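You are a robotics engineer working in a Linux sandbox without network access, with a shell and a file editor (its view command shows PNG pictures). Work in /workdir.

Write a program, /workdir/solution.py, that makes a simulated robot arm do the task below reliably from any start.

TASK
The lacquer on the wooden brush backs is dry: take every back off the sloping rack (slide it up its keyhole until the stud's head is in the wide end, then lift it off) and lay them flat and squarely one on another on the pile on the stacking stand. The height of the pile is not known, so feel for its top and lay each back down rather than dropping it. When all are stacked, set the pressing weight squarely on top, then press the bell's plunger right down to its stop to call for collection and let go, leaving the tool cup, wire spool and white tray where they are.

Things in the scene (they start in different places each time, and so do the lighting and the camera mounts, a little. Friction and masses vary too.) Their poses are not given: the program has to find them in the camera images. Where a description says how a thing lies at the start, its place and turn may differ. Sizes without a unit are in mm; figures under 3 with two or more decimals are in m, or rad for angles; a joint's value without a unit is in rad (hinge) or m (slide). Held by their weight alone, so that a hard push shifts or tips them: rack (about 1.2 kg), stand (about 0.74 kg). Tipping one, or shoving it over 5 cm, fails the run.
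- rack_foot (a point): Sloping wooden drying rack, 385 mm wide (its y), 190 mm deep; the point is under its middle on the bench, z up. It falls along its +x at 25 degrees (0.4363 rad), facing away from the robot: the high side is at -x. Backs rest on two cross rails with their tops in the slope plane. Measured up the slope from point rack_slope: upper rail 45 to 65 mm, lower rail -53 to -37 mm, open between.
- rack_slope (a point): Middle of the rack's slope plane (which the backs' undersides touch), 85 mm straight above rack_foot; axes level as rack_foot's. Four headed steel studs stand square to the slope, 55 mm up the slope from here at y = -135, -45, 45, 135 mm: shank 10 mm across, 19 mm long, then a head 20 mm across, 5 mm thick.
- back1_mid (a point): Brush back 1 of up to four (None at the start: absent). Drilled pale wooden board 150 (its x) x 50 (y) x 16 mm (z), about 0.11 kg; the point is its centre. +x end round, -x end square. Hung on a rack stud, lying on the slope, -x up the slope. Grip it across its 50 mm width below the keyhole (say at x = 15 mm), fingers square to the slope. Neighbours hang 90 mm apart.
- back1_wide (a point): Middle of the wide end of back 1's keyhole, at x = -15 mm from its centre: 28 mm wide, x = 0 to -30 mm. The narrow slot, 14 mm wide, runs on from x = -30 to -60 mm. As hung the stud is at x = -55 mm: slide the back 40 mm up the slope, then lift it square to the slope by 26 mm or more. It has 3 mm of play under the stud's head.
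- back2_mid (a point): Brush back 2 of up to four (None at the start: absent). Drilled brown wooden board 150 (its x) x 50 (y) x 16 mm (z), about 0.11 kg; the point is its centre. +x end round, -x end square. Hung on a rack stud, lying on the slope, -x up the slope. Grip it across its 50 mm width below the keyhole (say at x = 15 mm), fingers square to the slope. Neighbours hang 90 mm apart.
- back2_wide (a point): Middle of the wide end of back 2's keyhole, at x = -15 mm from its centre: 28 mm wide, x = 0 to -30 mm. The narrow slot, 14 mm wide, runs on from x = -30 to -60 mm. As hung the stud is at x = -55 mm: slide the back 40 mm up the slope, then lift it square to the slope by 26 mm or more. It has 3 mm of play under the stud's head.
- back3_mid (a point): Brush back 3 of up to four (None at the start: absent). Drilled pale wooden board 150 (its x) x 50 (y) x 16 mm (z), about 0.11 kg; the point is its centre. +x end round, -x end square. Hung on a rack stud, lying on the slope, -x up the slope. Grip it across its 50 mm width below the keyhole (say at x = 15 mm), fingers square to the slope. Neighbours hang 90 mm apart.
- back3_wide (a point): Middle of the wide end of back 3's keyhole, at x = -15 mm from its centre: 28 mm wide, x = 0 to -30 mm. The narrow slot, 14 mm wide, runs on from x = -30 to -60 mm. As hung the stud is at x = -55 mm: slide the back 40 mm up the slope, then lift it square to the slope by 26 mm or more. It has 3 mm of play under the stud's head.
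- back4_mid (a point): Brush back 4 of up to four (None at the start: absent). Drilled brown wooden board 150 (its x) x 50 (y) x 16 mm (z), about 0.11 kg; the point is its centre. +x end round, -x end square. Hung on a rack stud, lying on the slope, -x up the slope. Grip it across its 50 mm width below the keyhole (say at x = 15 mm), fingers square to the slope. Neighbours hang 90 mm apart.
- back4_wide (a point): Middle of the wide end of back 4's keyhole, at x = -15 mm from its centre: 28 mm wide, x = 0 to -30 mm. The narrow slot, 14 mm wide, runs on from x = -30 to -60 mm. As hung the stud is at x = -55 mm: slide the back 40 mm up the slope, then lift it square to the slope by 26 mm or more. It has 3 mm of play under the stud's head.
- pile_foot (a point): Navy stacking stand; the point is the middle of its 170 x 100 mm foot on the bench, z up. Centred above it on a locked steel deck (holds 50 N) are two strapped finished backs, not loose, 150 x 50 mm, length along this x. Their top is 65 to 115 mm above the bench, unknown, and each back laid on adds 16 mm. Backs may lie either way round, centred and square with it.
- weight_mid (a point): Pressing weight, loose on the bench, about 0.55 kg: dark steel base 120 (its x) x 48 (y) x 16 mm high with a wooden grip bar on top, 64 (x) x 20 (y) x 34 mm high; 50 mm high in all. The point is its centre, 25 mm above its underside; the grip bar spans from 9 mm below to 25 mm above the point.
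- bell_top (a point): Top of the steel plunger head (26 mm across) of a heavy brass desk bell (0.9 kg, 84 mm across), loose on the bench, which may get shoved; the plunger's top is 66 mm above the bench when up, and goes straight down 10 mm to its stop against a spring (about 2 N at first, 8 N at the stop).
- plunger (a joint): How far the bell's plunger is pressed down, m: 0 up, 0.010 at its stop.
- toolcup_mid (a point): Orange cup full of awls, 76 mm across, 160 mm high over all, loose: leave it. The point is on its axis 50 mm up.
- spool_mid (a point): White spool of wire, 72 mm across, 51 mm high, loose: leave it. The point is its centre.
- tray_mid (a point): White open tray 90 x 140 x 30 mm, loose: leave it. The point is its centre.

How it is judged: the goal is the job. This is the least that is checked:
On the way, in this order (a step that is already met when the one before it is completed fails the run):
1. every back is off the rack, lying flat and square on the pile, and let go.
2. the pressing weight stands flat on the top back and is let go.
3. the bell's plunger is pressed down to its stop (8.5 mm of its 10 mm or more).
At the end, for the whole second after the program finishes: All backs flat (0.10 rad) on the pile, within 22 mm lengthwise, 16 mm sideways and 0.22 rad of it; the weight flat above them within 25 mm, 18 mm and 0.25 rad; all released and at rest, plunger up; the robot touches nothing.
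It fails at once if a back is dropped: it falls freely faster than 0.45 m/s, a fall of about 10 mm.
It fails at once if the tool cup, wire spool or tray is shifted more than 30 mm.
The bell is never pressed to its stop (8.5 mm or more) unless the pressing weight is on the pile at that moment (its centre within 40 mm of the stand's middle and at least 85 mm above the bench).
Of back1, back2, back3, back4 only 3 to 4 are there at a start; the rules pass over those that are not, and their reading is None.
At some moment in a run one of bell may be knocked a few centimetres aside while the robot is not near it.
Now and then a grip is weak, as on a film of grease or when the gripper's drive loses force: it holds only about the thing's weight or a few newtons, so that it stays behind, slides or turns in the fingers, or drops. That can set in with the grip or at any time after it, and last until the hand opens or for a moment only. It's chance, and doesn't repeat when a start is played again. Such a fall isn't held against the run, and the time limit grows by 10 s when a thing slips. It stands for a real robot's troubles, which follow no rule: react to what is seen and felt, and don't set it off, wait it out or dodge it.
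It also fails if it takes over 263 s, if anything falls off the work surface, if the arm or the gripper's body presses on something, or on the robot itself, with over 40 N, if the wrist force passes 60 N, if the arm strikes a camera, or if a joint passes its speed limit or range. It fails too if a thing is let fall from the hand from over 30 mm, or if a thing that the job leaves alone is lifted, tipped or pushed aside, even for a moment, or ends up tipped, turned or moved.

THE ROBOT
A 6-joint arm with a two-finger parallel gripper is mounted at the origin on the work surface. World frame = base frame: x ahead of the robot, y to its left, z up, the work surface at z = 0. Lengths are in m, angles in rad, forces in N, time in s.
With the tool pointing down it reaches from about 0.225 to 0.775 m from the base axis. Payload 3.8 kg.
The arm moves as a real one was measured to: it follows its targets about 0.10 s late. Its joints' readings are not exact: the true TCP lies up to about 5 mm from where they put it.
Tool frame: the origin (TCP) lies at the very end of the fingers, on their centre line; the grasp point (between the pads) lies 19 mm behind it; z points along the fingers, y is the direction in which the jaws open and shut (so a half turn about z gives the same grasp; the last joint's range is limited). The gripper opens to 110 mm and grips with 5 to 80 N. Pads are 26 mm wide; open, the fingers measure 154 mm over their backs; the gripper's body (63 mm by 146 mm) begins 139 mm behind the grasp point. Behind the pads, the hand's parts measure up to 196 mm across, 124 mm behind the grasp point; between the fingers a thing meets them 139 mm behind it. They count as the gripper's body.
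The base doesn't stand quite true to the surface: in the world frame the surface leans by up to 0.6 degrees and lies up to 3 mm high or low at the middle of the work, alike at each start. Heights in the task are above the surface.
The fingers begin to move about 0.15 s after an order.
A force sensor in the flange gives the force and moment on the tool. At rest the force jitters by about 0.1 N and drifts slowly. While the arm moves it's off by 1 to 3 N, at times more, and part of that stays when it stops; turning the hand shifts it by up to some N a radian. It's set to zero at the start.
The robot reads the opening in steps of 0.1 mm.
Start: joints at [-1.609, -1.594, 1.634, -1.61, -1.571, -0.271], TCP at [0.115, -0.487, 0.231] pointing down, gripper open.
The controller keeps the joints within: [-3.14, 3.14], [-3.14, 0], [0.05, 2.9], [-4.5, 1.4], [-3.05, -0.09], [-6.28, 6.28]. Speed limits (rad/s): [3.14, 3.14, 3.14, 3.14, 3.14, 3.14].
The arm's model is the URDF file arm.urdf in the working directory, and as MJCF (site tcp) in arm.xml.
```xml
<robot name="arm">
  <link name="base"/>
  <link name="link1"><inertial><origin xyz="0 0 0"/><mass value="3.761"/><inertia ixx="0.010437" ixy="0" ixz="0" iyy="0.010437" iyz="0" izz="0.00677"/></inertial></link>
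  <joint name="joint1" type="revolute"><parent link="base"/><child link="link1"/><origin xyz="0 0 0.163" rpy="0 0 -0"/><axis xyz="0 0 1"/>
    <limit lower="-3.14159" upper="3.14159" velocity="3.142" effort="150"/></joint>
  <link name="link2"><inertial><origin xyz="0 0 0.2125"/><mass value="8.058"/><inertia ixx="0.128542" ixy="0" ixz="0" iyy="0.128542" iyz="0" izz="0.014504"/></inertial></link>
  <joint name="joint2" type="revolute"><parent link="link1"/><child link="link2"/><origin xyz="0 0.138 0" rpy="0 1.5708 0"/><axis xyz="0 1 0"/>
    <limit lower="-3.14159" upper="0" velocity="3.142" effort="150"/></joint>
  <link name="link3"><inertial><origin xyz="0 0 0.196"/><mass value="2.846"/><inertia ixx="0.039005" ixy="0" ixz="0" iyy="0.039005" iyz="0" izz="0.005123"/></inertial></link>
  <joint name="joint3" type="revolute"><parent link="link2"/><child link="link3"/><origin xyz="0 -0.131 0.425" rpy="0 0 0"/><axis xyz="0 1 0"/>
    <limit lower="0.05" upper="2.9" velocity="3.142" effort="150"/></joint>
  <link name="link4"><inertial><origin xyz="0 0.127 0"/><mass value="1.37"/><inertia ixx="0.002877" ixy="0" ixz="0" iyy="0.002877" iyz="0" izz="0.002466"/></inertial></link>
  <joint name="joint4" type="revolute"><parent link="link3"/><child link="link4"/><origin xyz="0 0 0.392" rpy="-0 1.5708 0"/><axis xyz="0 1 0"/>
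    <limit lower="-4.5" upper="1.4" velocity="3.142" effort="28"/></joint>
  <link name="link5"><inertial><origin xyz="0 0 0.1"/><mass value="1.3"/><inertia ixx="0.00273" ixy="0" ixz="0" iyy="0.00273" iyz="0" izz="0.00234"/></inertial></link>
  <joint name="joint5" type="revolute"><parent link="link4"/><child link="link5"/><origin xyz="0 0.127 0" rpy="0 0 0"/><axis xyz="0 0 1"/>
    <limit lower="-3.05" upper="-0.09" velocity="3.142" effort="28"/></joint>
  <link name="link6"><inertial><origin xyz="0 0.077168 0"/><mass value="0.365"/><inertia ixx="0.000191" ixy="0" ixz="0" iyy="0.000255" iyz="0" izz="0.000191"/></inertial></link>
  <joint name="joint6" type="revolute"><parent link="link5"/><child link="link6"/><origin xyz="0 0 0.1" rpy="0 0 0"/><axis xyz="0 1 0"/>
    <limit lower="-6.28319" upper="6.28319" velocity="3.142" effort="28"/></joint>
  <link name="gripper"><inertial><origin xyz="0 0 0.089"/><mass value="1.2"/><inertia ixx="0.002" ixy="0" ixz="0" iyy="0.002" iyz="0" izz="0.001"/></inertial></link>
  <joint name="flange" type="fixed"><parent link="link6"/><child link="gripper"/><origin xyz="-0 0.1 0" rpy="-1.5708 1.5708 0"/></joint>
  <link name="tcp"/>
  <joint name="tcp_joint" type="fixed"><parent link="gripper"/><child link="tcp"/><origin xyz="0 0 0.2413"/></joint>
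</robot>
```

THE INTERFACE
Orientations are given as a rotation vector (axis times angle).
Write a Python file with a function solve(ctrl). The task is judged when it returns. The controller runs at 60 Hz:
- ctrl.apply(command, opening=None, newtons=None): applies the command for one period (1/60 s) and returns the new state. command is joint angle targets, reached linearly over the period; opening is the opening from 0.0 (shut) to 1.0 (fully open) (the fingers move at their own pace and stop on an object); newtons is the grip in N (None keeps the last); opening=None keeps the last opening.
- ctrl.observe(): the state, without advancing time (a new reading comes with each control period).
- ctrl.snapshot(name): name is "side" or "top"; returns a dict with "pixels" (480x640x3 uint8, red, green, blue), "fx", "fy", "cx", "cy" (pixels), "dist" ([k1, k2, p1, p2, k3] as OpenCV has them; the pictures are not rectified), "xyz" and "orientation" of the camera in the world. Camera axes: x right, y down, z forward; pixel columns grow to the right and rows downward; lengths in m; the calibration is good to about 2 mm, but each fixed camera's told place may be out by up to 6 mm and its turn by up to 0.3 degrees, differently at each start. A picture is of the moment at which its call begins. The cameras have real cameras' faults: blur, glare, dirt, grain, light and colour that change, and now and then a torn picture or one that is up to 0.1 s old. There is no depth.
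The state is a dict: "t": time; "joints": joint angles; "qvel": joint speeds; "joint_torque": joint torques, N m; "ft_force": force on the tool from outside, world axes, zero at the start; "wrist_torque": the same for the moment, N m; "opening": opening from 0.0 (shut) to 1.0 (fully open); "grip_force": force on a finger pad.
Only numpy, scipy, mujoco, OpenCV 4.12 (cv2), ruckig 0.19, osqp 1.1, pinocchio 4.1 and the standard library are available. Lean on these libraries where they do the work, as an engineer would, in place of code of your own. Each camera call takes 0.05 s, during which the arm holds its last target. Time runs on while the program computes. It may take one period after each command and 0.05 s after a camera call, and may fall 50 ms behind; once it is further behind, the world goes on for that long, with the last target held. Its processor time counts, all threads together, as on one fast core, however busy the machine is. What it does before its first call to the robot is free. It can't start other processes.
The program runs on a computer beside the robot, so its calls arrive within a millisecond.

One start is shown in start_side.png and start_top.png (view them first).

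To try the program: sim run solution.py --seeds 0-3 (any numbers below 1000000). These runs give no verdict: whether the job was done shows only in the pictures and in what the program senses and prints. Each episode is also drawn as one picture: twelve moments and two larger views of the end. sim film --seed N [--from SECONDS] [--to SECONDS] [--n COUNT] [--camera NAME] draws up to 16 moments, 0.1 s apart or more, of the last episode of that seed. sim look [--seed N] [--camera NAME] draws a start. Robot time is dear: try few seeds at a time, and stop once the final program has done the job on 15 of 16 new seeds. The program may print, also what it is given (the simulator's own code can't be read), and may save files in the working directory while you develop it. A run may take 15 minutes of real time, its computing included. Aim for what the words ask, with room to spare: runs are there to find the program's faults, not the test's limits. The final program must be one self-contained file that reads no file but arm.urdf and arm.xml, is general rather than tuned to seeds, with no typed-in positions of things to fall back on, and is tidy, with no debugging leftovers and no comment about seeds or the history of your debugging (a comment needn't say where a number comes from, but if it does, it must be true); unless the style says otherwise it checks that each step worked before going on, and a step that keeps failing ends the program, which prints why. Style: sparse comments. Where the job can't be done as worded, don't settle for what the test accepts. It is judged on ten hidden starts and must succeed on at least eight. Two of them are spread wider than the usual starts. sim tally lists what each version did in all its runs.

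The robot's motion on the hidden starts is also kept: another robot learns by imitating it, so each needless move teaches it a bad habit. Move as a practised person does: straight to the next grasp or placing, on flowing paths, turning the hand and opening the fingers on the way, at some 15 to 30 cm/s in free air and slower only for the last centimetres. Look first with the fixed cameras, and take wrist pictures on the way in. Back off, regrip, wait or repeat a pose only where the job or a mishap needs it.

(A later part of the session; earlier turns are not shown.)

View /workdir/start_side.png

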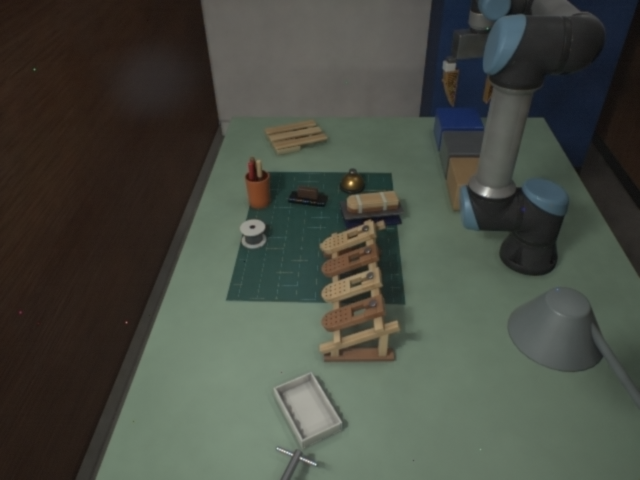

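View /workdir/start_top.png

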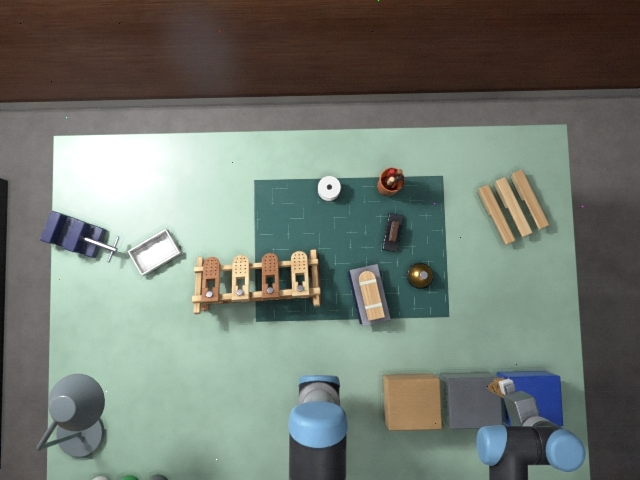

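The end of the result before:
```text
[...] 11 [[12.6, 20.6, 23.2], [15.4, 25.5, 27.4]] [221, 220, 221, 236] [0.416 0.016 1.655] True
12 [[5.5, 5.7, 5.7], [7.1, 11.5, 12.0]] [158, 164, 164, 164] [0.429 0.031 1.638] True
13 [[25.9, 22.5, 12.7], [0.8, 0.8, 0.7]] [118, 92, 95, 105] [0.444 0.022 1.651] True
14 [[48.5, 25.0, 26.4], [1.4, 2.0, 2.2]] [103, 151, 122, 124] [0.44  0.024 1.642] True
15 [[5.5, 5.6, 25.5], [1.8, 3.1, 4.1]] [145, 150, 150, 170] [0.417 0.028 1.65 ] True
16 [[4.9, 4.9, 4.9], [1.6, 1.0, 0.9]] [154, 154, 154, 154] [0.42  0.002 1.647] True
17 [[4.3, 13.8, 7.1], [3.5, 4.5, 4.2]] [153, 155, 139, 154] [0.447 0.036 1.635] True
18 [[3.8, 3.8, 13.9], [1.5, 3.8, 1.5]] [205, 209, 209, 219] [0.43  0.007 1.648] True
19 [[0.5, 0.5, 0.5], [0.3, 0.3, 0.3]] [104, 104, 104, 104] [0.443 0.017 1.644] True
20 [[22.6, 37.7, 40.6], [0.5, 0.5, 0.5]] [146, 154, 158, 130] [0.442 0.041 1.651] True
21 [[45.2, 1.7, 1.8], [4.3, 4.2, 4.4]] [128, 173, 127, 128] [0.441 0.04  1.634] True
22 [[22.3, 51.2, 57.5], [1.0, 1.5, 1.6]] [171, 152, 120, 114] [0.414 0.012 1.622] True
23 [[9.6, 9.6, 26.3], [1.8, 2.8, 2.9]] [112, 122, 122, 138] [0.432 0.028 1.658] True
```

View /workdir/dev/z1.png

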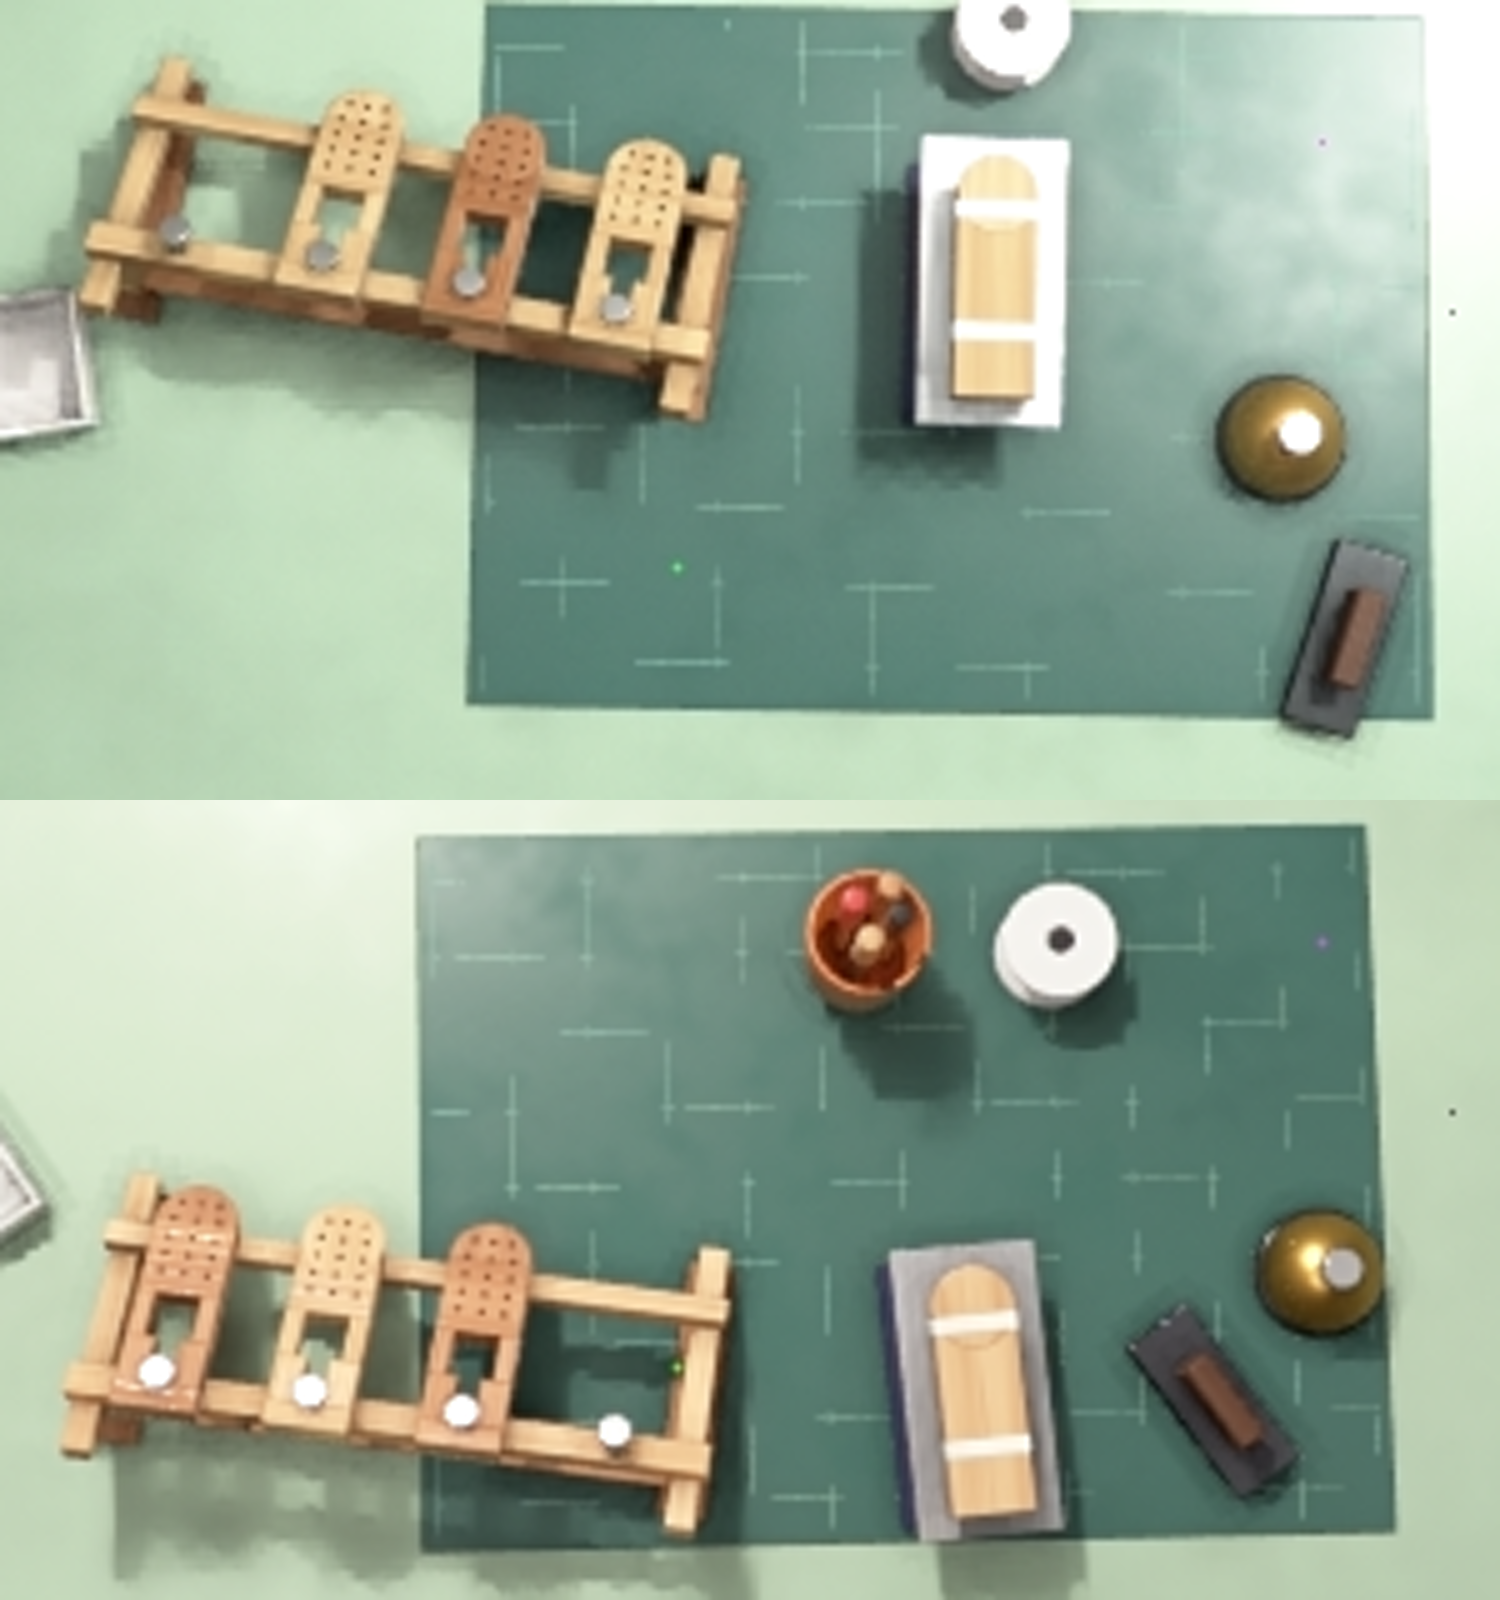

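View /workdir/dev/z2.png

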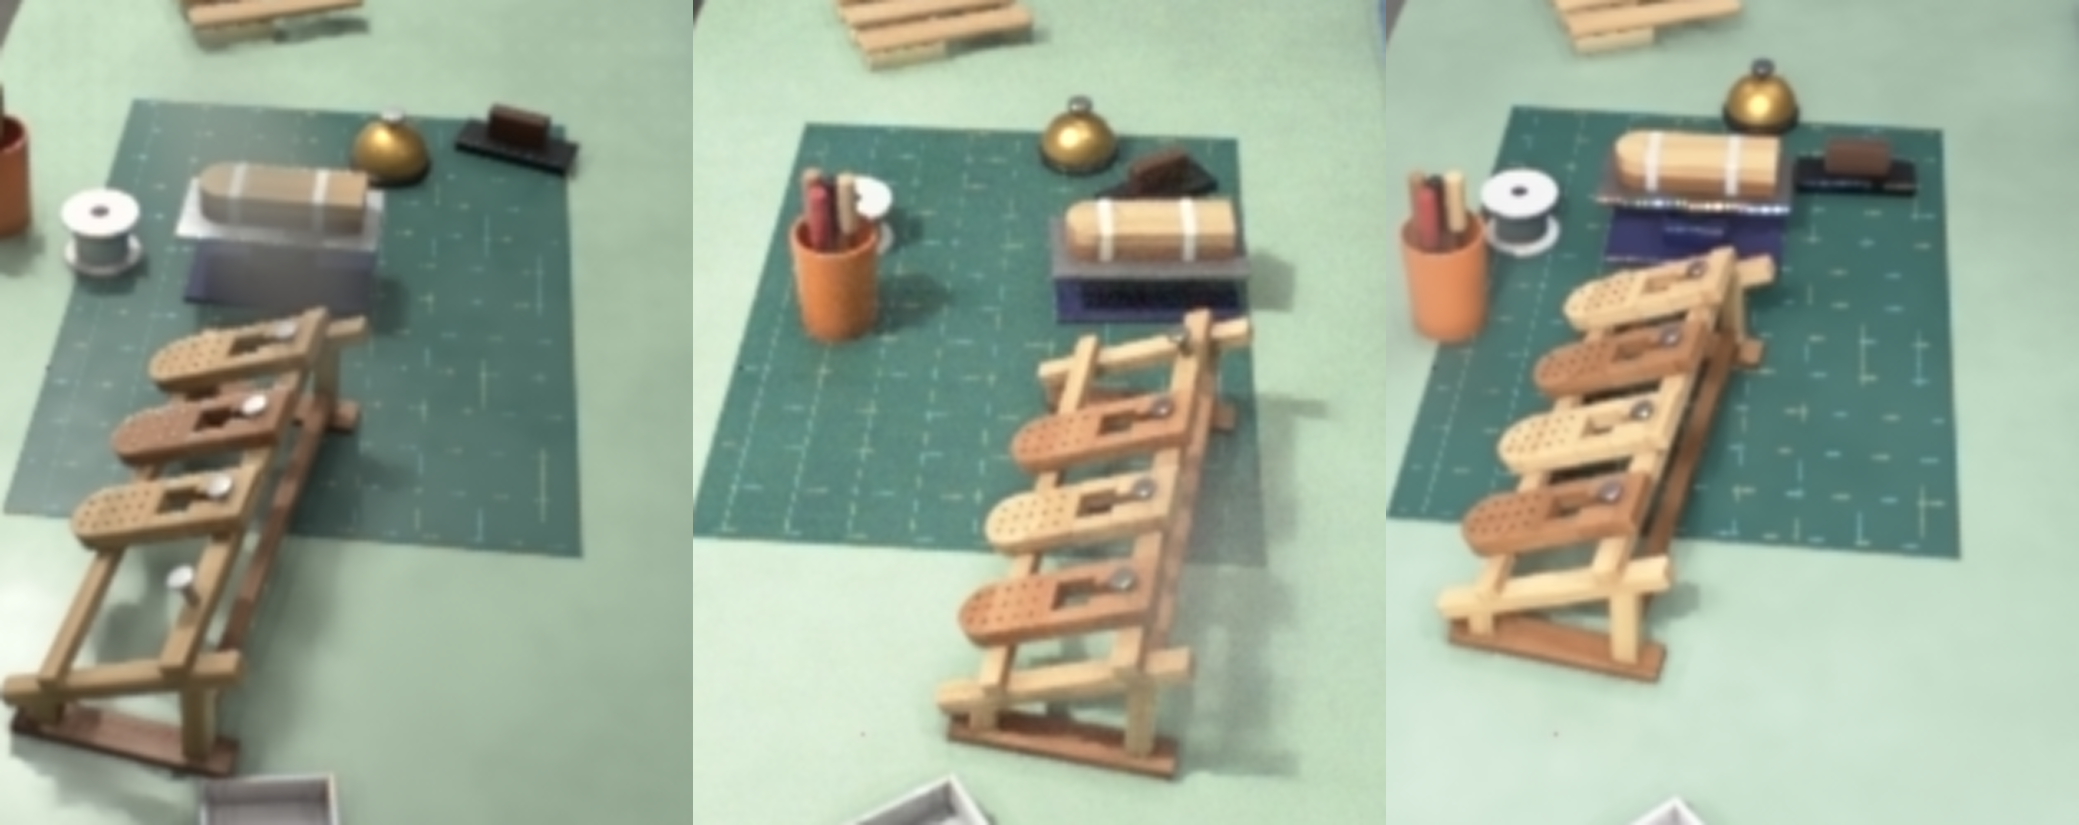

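```bash
cd /workdir; cat > dev/probe.py <<'E'
import numpy as np, mujoco, pickle
from scipy.spatial.transform import Rotation as Ro
m=mujoco.MjModel.from_xml_path('/workdir/arm.xml'); d=mujoco.MjData(m)
def fk(q):
    d.qpos[:]=q; mujoco.mj_kinematics(m,d); mujoco.mj_comPos(m,d); return d.site_xpos[0].copy(),d.site_xmat[0].reshape(3,3).copy()
def ik(p,R,q):
    q=q.copy();J=np.zeros((6,6))
    for _ in range(10):
        a,B=fk(q); e=np.r_[p-a,Ro.from_matrix(R@B.T).as_rotvec()]
        if abs(e).max()<1e-6: break
        mujoco.mj_jacSite(m,d,J[:3],J[3:],0); q+=np.linalg.solve(J,e)
    return q
def solve(ctrl):
    s=ctrl.observe(); q=s['joints'].copy(); p,R=fk(q); print(p,R.round(2))
    log=[];pics=[]
    def tick(pp,RR,**k):
        nonlocal q,p,R
        q=ik(pp,RR,q);p,R=pp,RR; s=ctrl.apply(q,**k); s['cmd']=pp; s['tcp']=fk(s['joints'])[0]; log.append(s); return s
    def go(p1,R1,T):
        p0,R0=p,R; w=Ro.from_matrix(R1@R0.T).as_rotvec(); n=int(T*60)
        for i in range(1,n+1):
            u=i/n;u=u**3*(10-15*u+6*u*u); tick(p0+(np.array(p1)-p0)*u,Ro.from_rotvec(w*u).as_matrix()@R0)
    def hold(T,**k):
        for i in range(int(T*60)): tick(p,R,**k)
    def pic(): pics.append((fk(log[-1]['joints']),log[-1]['opening'],ctrl.snapshot('top'),ctrl.snapshot('side')))
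    D=np.diag([1.,-1,-1]) if R[0,0]>0 else np.diag([-1.,1,-1])
    go([.45,-.1,.25],D,2.5); hold(.5); pic()
    T=Ro.from_rotvec([0,.4363,0]).as_matrix()@D
    go([.48,.08,.19],T,1.5); hold(1,opening=.65,newtons=30); pic()
    go([.45,.3,.4],D,1.5)
    go([.45,.62,.55],Ro.from_rotvec([0,0,1.57]).as_matrix()@D,2.5); hold(.4); pic()
    go([.45,.62,.55],D,1.5); hold(1.5,opening=0); pic(); hold(.5,newtons=5);hold(1.,opening=.5);hold(1.5,opening=0)
    pickle.dump((log,pics),open('/workdir/dev/probe.pkl','wb'))
E
sim run dev/probe.py --seeds 2; cat > dev/z.py <<'E'
from common import *
log,pics=pickle.load(open('dev/probe.pkl','rb'))
def crop(c,p,r):
    u,v=proj(c,p); return cv2.resize(cv2.getRectSubPix(c['pixels'],(2*r,2*r),(float(u),float(v)))[:,:,::-1],(600,600),interpolation=cv2.INTER_CUBIC)
a=[crop(pics[0][3],pics[0][0][0]+[0,0,.06],70),crop(pics[1][3],pics[1][0][0]+[0,0,.03],70),crop(pics[1][2],pics[1][0][0],120)]
b=[crop(pics[2][3],pics[2][0][0]+[0,0,.08],110),crop(pics[3][3],pics[3][0][0]+[0,0,.08],110),crop(pics[0][2],pics[0][0][0],120)]
cv2.imwrite('dev/z1.png',np.vstack([np.hstack(a),np.hstack(b)]))
try:
  import matplotlib; print('mpl')
except: print('no mpl')
np.set_printoptions(precision=3,suppress=True,linewidth=200)
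for s in log[::10]: print('%.2f'%s['t'],s['ft_force'].round(2),s['wrist_torque'],'%.1f %.1f'%(s['opening']*110,s['grip_force']),((s['tcp']-s['cmd'])*1000).round(1))
E
python3 dev/z.py
```

View /workdir/dev/z1.png

```text
seed 2: stopped at 8.45 s: joint 4 passed its speed limit (8.45 s)
  peaks (forces smoothed over 0.04 s; joint_speed as a share of its limit): {'wrist_N': 43.59, 'joint_speed': 1.13}
  printed:
    [ 0.11536136 -0.48649854  0.23109225] [[-0.23  0.97 -0.  ]
     [ 0.97  0.23  0.  ]
     [ 0.   -0.   -1.  ]]
seed 2 drawn, picture: /workdir/pics/film_25_2.png
1 run
Traceback (most recent call last):
  File "/workdir/dev/z.py", line 2, in <module>
    log,pics=pickle.load(open('dev/probe.pkl','rb'))
                         ~~~~^^^^^^^^^^^^^^^^^^^^^^
FileNotFoundError: [Errno 2] No such file or directory: 'dev/probe.pkl'
```

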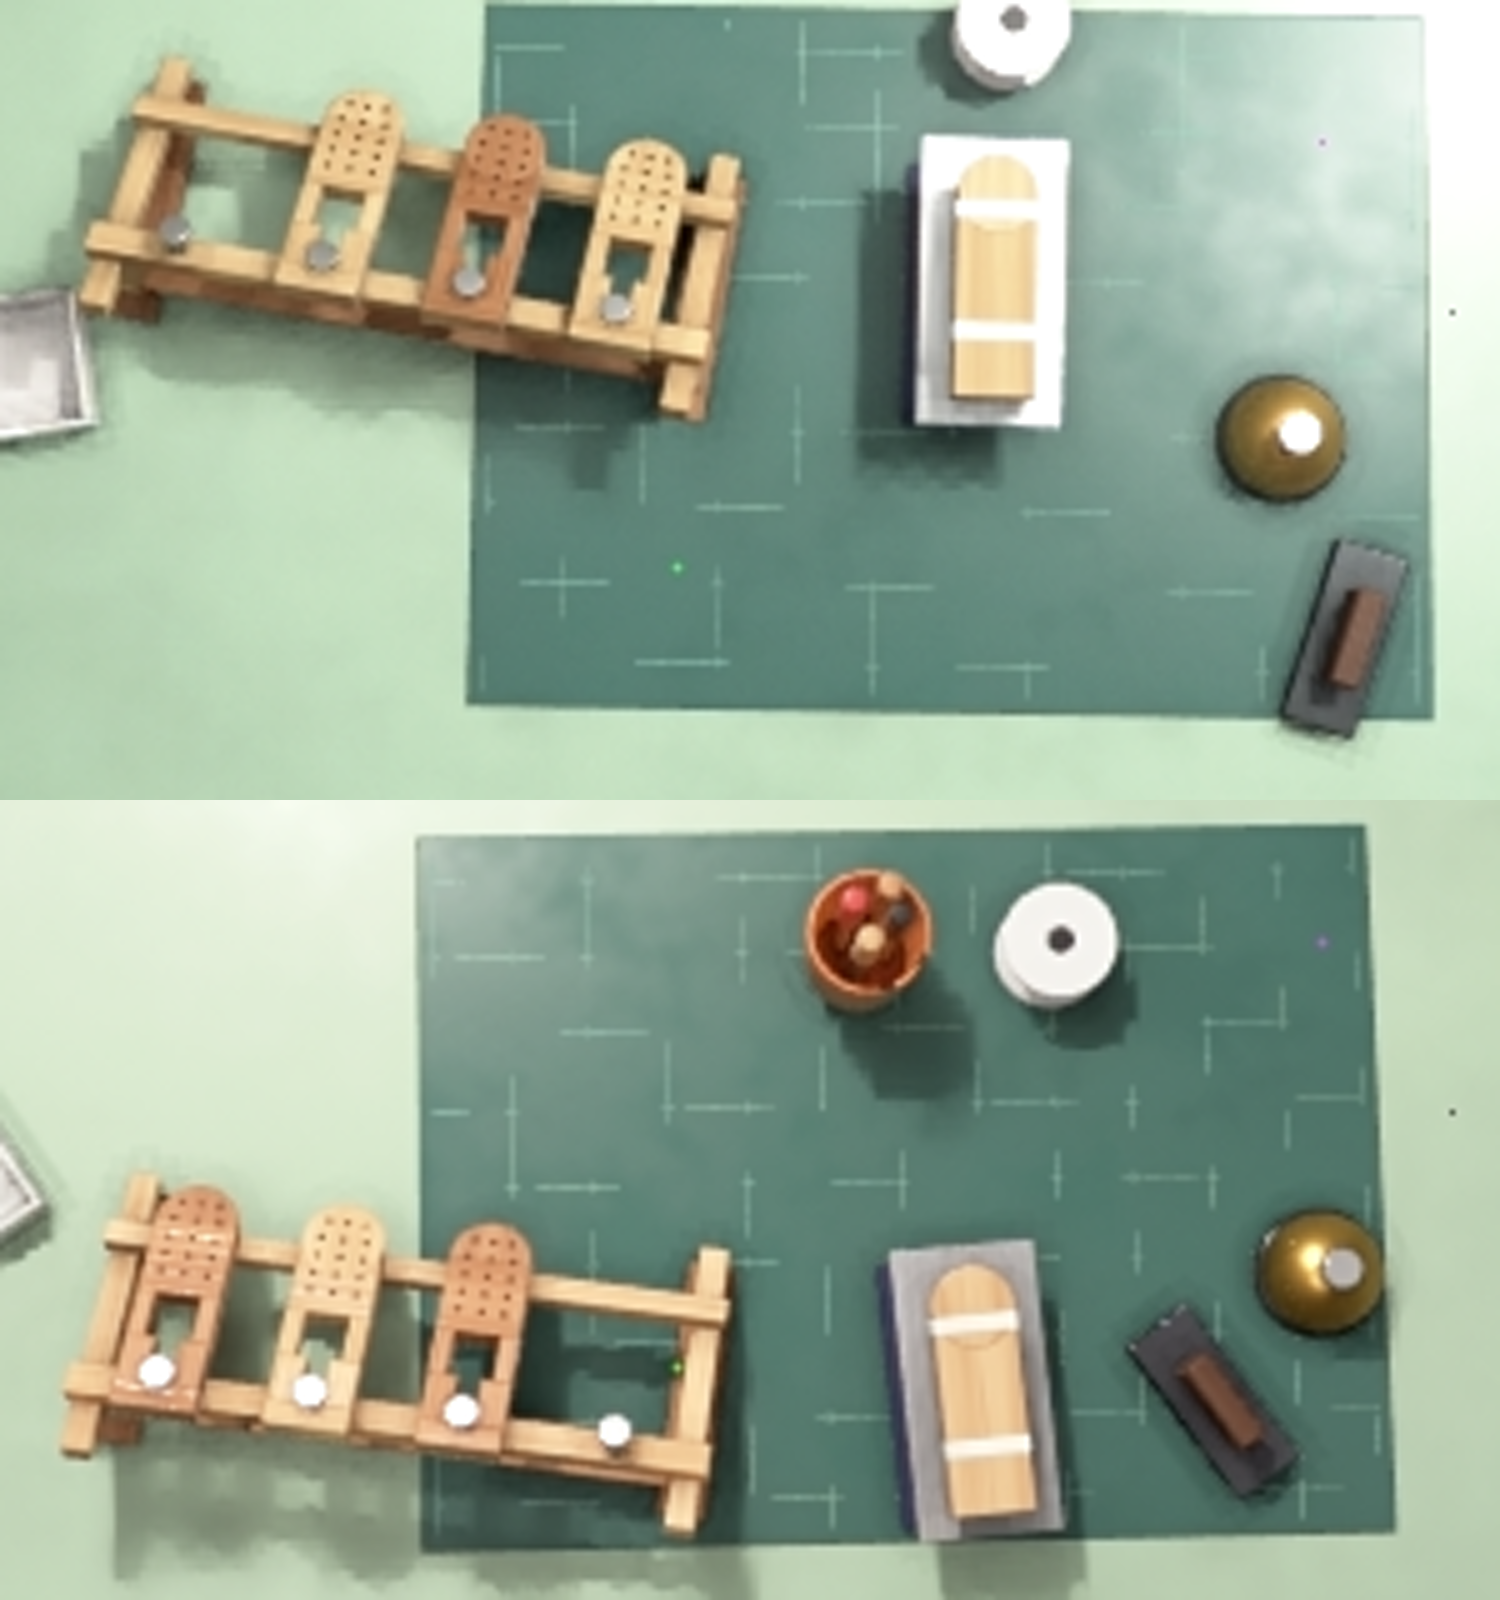

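```bash
cd /workdir; sed -i 's/\[.45,.62,.55\]/[.42,.52,.38]/g' dev/probe.py; sim run dev/probe.py --seeds 2; python3 dev/z.py
```

View /workdir/dev/z1.png

```text
seed 2: ran (17.6 s)
  peaks (forces smoothed over 0.04 s; joint_speed as a share of its limit): {'wrist_N': 1.33, 'joint_speed': 0.61}
  printed:
    [ 0.11536136 -0.48649854  0.23109225] [[-0.23  0.97 -0.  ]
     [ 0.97  0.23  0.  ]
     [ 0.   -0.   -1.  ]]
seed 2 drawn, picture: /workdir/pics/film_26_2.png
1 run
no mpl
0.02 [ 0.13  0.1  -0.09] [-0.009 -0.008  0.003] 110.0 0.0 [-0. -0.  0.]
0.18 [-0.29 -0.46  0.21] [-0.019  0.031 -0.002] 110.0 0.0 [-0.9 -1.1 -0.1]
0.35 [-0.66 -1.16 -0.23] [-0.078  0.065 -0.008] 110.0 0.0 [-4.  -4.6 -0.3]
0.52 [-0.82 -1.54 -0.64] [-0.079  0.077 -0.006] 110.0 0.0 [-8.3 -9.6 -0.5]
0.68 [ 0.07 -0.43  0.61] [-0.089  0.091 -0.001] 110.0 0.0 [-12.9 -15.   -0.8]
0.85 [-0.4  -0.15  0.08] [-0.096  0.079 -0.001] 110.0 0.0 [-17.1 -20.   -1. ]
1.02 [ 0.23 -0.17  0.89] [-0.055  0.051 -0.016] 110.0 0.0 [-20.3 -24.   -1.1]
1.18 [-1.32 -0.42 -0.81] [-0.037  0.045  0.02 ] 110.0 0.0 [-22.2 -26.4  -1.2]
1.35 [-1.06  0.96 -1.24] [-0.006 -0.003  0.017] 110.0 0.0 [-22.6 -26.9  -1.2]
1.52 [ 1.43  2.4  -0.66] [ 0.024 -0.034  0.006] 110.0 0.0 [-21.5 -25.6  -1.2]
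1.68 [ 0.09  1.99 -0.84] [ 0.039 -0.042  0.023] 110.0 0.0 [-18.9 -22.5  -1. ]
1.85 [ 0.09  2.87 -0.57] [ 0.056 -0.058  0.029] 110.0 0.0 [-15.1 -17.9  -0.8]
2.02 [-0.82  3.54 -0.15] [ 0.085 -0.063  0.034] 110.0 0.0 [-10.6 -12.5  -0.6]
2.18 [0.04 4.2  0.12] [ 0.066 -0.059  0.01 ] 110.0 0.0 [-6.1 -7.1 -0.4]
2.35 [-0.23  3.18 -0.06] [ 0.045 -0.036  0.011] 110.0 0.0 [-2.3 -2.6 -0.2]
2.52 [-0.69  2.79 -0.95] [-0.021 -0.012  0.026] 110.0 0.0 [-0.2 -0.2 -0. ]
2.68 [-0.95  2.87 -0.56] [-0.028  0.034  0.019] 110.0 0.0 [-0.  0. -0.]
2.85 [-0.71  2.74 -0.53] [-0.032  0.015  0.011] 110.0 0.0 [ 0. -0.  0.]
3.12 [-0.65  2.6  -0.42] [-0.034  0.017  0.001] 110.0 0.0 [-0.  0.  0.]
3.28 [-0.54  2.06 -0.19] [-0.094  0.039  0.013] 110.0 0.0 [-0.4 -2.1  0.7]
3.45 [-1.36  2.44  0.25] [-0.159  0.039  0.013] 110.0 0.0 [-1.4 -8.2  2.7]
3.62 [-1.47  0.97  0.41] [-0.139 -0.09   0.022] 110.0 0.0 [ -2.4 -14.8   5. ]
3.78 [-1.64  3.19  0.48] [-0.097 -0.287  0.038] 110.0 0.0 [ -3.1 -19.5   6.6]
3.95 [0.19 2.73 0.26] [-0.037 -0.562  0.019] 110.0 0.0 [ -3.2 -20.5   6.9]
4.12 [-0.96  2.41  0.08] [ 0.023 -0.8    0.01 ] 110.0 0.0 [ -2.7 -17.6   5.9]
4.28 [ 0.92  3.96 -0.71] [ 0.067 -1.006 -0.011] 110.0 0.0 [ -1.8 -11.7   3.8]
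4.45 [ 0.26  4.11 -1.04] [ 0.061 -1.122 -0.032] 110.0 0.0 [-0.8 -4.9  1.5]
4.62 [ 0.24  2.72 -0.6 ] [ 0.007 -1.102  0.001] 110.0 0.0 [-0.1 -0.5  0. ]
4.78 [ 0.13  2.42 -0.63] [-0.043 -1.081  0.016] 105.2 0.0 [ 0.  0. -0.]
4.95 [-0.02  2.57 -0.66] [-0.038 -1.082  0.016] 73.1 0.0 [-0.  0. -0.]
5.12 [ 0.04  2.18 -0.63] [-0.02  -1.087  0.016] 71.6 0.0 [-0. -0.  0.]
5.28 [-0.01  2.26 -0.23] [-0.037 -1.08   0.02 ] 71.6 0.0 [ 0. -0.  0.]
5.45 [ 0.3   2.26 -0.57] [-0.038 -1.073  0.009] 71.6 0.0 [ 0. -0. -0.]
5.72 [-0.04  2.39 -0.5 ] [-0.027 -1.081 -0.005] 71.6 0.0 [ 0. -0. -0.]
5.88 [ 0.23  1.61 -1.17] [-0.089 -1.14   0.054] 71.6 0.0 [ 0.3 -2.6 -2.5]
6.05 [-1.05  2.01 -1.03] [-0.175 -1.149  0.081] 71.6 0.0 [  1.3 -10.   -9.7]
6.22 [ 0.69  1.58 -1.69] [-0.156 -1.019  0.061] 71.6 0.0 [  2.6 -18.2 -17.5]
6.38 [-0.36  2.37 -2.16] [-0.123 -0.805  0.046] 71.6 0.0 [  3.6 -23.8 -22.8]
6.55 [ 0.57  2.36 -1.27] [-0.045 -0.525  0.02 ] 71.6 0.0 [  3.9 -25.  -23.9]
6.72 [ 0.67  4.17 -1.51] [ 0.029 -0.269  0.006] 71.6 0.0 [  3.3 -21.5 -20.4]
6.88 [0.11 3.12 1.35] [ 0.101 -0.059  0.   ] 71.6 0.0 [  2.1 -14.3 -13.5]
7.05 [-0.96  3.56  0.44] [0.1   0.056 0.011] 71.6 0.0 [ 0.8 -5.9 -5.5]
7.22 [-1.13  3.28  0.24] [0.025 0.043 0.027] 71.6 0.0 [ 0.  -0.6 -0.5]
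7.38 [-0.76  2.75 -0.28] [-0.063  0.024  0.022] 71.6 0.0 [ 0.1 -0.6  0.1]
7.55 [-0.88  1.95  0.23] [-0.079  0.012  0.01 ] 71.6 0.0 [ 0.4 -2.6  0.2]
7.72 [-0.32  2.22 -0.62] [-0.089  0.012  0.012] 71.6 0.0 [ 0.8 -5.4  0.5]
7.88 [-1.48  1.41  0.13] [-0.09   0.018  0.016] 71.6 0.0 [ 1.2 -8.5  0.8]
8.05 [-1.04  3.26  0.94] [-0.092  0.026  0.013] 71.6 0.0 [  1.6 -11.4   1.1]
8.22 [-2.06  2.32  0.06] [-0.071  0.022  0.009] 71.6 0.0 [  1.9 -13.6   1.3]
8.38 [-1.33  3.11  0.34] [-0.054  0.019 -0.008] 71.6 0.0 [  2.1 -14.9   1.4]
8.55 [-1.8   3.39 -0.6 ] [-0.031  0.009  0.005] 71.6 0.0 [  2.2 -15.2   1.4]
8.72 [-2.3   2.8  -0.99] [-0.026  0.006 -0.01 ] 71.6 0.0 [  2.  -14.4   1.3]
8.88 [-3.66  2.94 -0.62] [-0.023  0.018 -0.025] 71.6 0.0 [  1.8 -12.6   1.2]
9.05 [-3.37  2.38  0.49] [-0.002  0.002 -0.02 ] 71.6 0.0 [  1.4 -10.    0.9]
9.22 [-3.28  2.69 -0.92] [ 0.011  0.008 -0.02 ] 71.6 0.0 [ 1.  -7.   0.6]
9.38 [-4.89  2.55  0.06] [-0.002 -0.007 -0.029] 71.4 0.0 [ 0.5 -4.   0.4]
9.55 [-4.23  2.49 -0.05] [-0.005 -0.02  -0.029] 71.4 0.0 [ 0.2 -1.5  0.1]
9.72 [-3.6   2.39  0.64] [-0.011  0.01  -0.027] 71.4 0.0 [ 0.  -0.1 -0. ]
9.88 [-3.98  2.54  0.04] [-0.049 -0.007 -0.032] 71.4 0.0 [ 0. -0. -0.]
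10.05 [-4.05  2.19  0.23] [-0.035  0.004 -0.03 ] 71.4 0.0 [ 0.  0. -0.]
10.32 [-3.9   2.39 -0.33] [-0.039 -0.    -0.033] 71.4 0.0 [0. 0. 0.]
10.48 [-4.46  2.16 -0.6 ] [-0.046 -0.017 -0.03 ] 71.4 0.0 [-0.  0. -0.]
10.65 [-3.09  3.03 -0.22] [-0.057  0.01  -0.025] 71.6 0.0 [ 0.  0. -0.]
10.82 [-3.65  1.86  0.05] [-0.048 -0.005  0.002] 71.6 0.0 [-0.  0. -0.]
10.98 [-2.35  3.15 -0.14] [-0.061 -0.005 -0.013] 71.6 0.0 [ 0. -0.  0.]
11.15 [-1.9   3.78 -0.33] [-0.052  0.016 -0.018] 71.6 0.0 [0. 0. 0.]
11.32 [-2.05  2.14  0.24] [-0.035  0.022  0.003] 71.6 0.0 [ 0. -0.  0.]
11.48 [-0.57  2.42 -0.09] [-0.046  0.027 -0.007] 71.6 0.0 [-0.  0. -0.]
11.65 [-0.49  2.06  0.01] [-0.048  0.027 -0.003] 71.6 0.0 [-0. -0. -0.]
11.82 [0.09 2.15 0.54] [-0.025  0.031  0.003] 71.6 0.0 [ 0. -0.  0.]
11.98 [0.09 2.28 0.39] [-0.03   0.041  0.004] 32.9 0.0 [ 0. -0. -0.]
12.15 [0.11 2.42 0.7 ] [-0.038  0.026 -0.006] 1.2 0.0 [ 0. -0.  0.]
12.32 [-0.15  2.23  0.51] [-0.053  0.032  0.013] 0.5 0.0 [-0. -0.  0.]
12.48 [0.16 2.27 0.34] [-0.035  0.018 -0.   ] 0.5 0.0 [ 0. -0.  0.]
12.65 [0.   2.22 0.34] [-0.041  0.028  0.012] 0.5 0.0 [-0.  0. -0.]
12.82 [-0.01  2.17  0.38] [-0.044  0.032 -0.005] 0.5 0.0 [ 0. -0.  0.]
12.98 [0.01 2.16 0.12] [-0.037  0.031 -0.006] 0.5 0.0 [-0.  0.  0.]
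13.15 [0.2  2.33 0.43] [-0.038  0.023 -0.006] 0.5 0.0 [-0.  0. -0.]
13.42 [-0.09  2.14  0.41] [-0.039  0.014  0.009] 0.5 0.0 [ 0. -0. -0.]
13.58 [-0.03  2.06  0.43] [-0.039  0.026 -0.002] 0.5 0.0 [ 0. -0. -0.]
13.75 [-0.    2.42  0.69] [-0.039  0.035 -0.002] 0.5 0.0 [ 0.  0. -0.]
13.92 [0.19 2.35 0.38] [-0.038  0.035 -0.007] 0.5 0.0 [-0.  0.  0.]
14.08 [-0.01  2.3   0.38] [-0.028  0.022  0.007] 39.0 0.0 [ 0. -0.  0.]
14.25 [0.3  2.27 0.37] [-0.042  0.013 -0.021] 54.5 0.0 [-0. -0.  0.]
14.42 [0.31 2.35 0.28] [-0.03   0.019 -0.012] 55.0 0.0 [-0.  0. -0.]
14.58 [0.08 2.28 0.18] [-0.04   0.027  0.003] 55.0 0.0 [ 0. -0. -0.]
14.75 [0.38 2.1  0.38] [-0.04   0.031  0.012] 55.0 0.0 [-0. -0.  0.]
14.92 [0.04 2.24 0.25] [-0.039  0.015 -0.002] 55.0 0.0 [ 0. -0. -0.]
15.08 [-0.1   2.29  0.36] [-0.034  0.032  0.009] 16.6 0.0 [-0. -0. -0.]
15.25 [0.16 2.27 0.16] [-0.03   0.029  0.01 ] 0.5 0.0 [-0.  0.  0.]
15.42 [0.05 2.28 0.29] [-0.021  0.023  0.008] 0.5 0.0 [-0. -0.  0.]
15.58 [0.11 2.38 0.43] [-0.028  0.026  0.008] 0.5 0.0 [ 0. -0.  0.]
15.75 [-0.16  2.4   0.33] [-0.043  0.027  0.012] 0.5 0.0 [-0. -0. -0.]
15.92 [-0.22  2.52  0.57] [-0.028  0.037  0.005] 0.5 0.0 [ 0. -0. -0.]
16.08 [-0.08  2.44  0.55] [-0.051  0.033 -0.004] 0.5 0.0 [-0.  0.  0.]
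16.25 [-0.01  2.49  0.41] [-0.04   0.025  0.001] 0.5 0.0 [ 0. -0. -0.]
```

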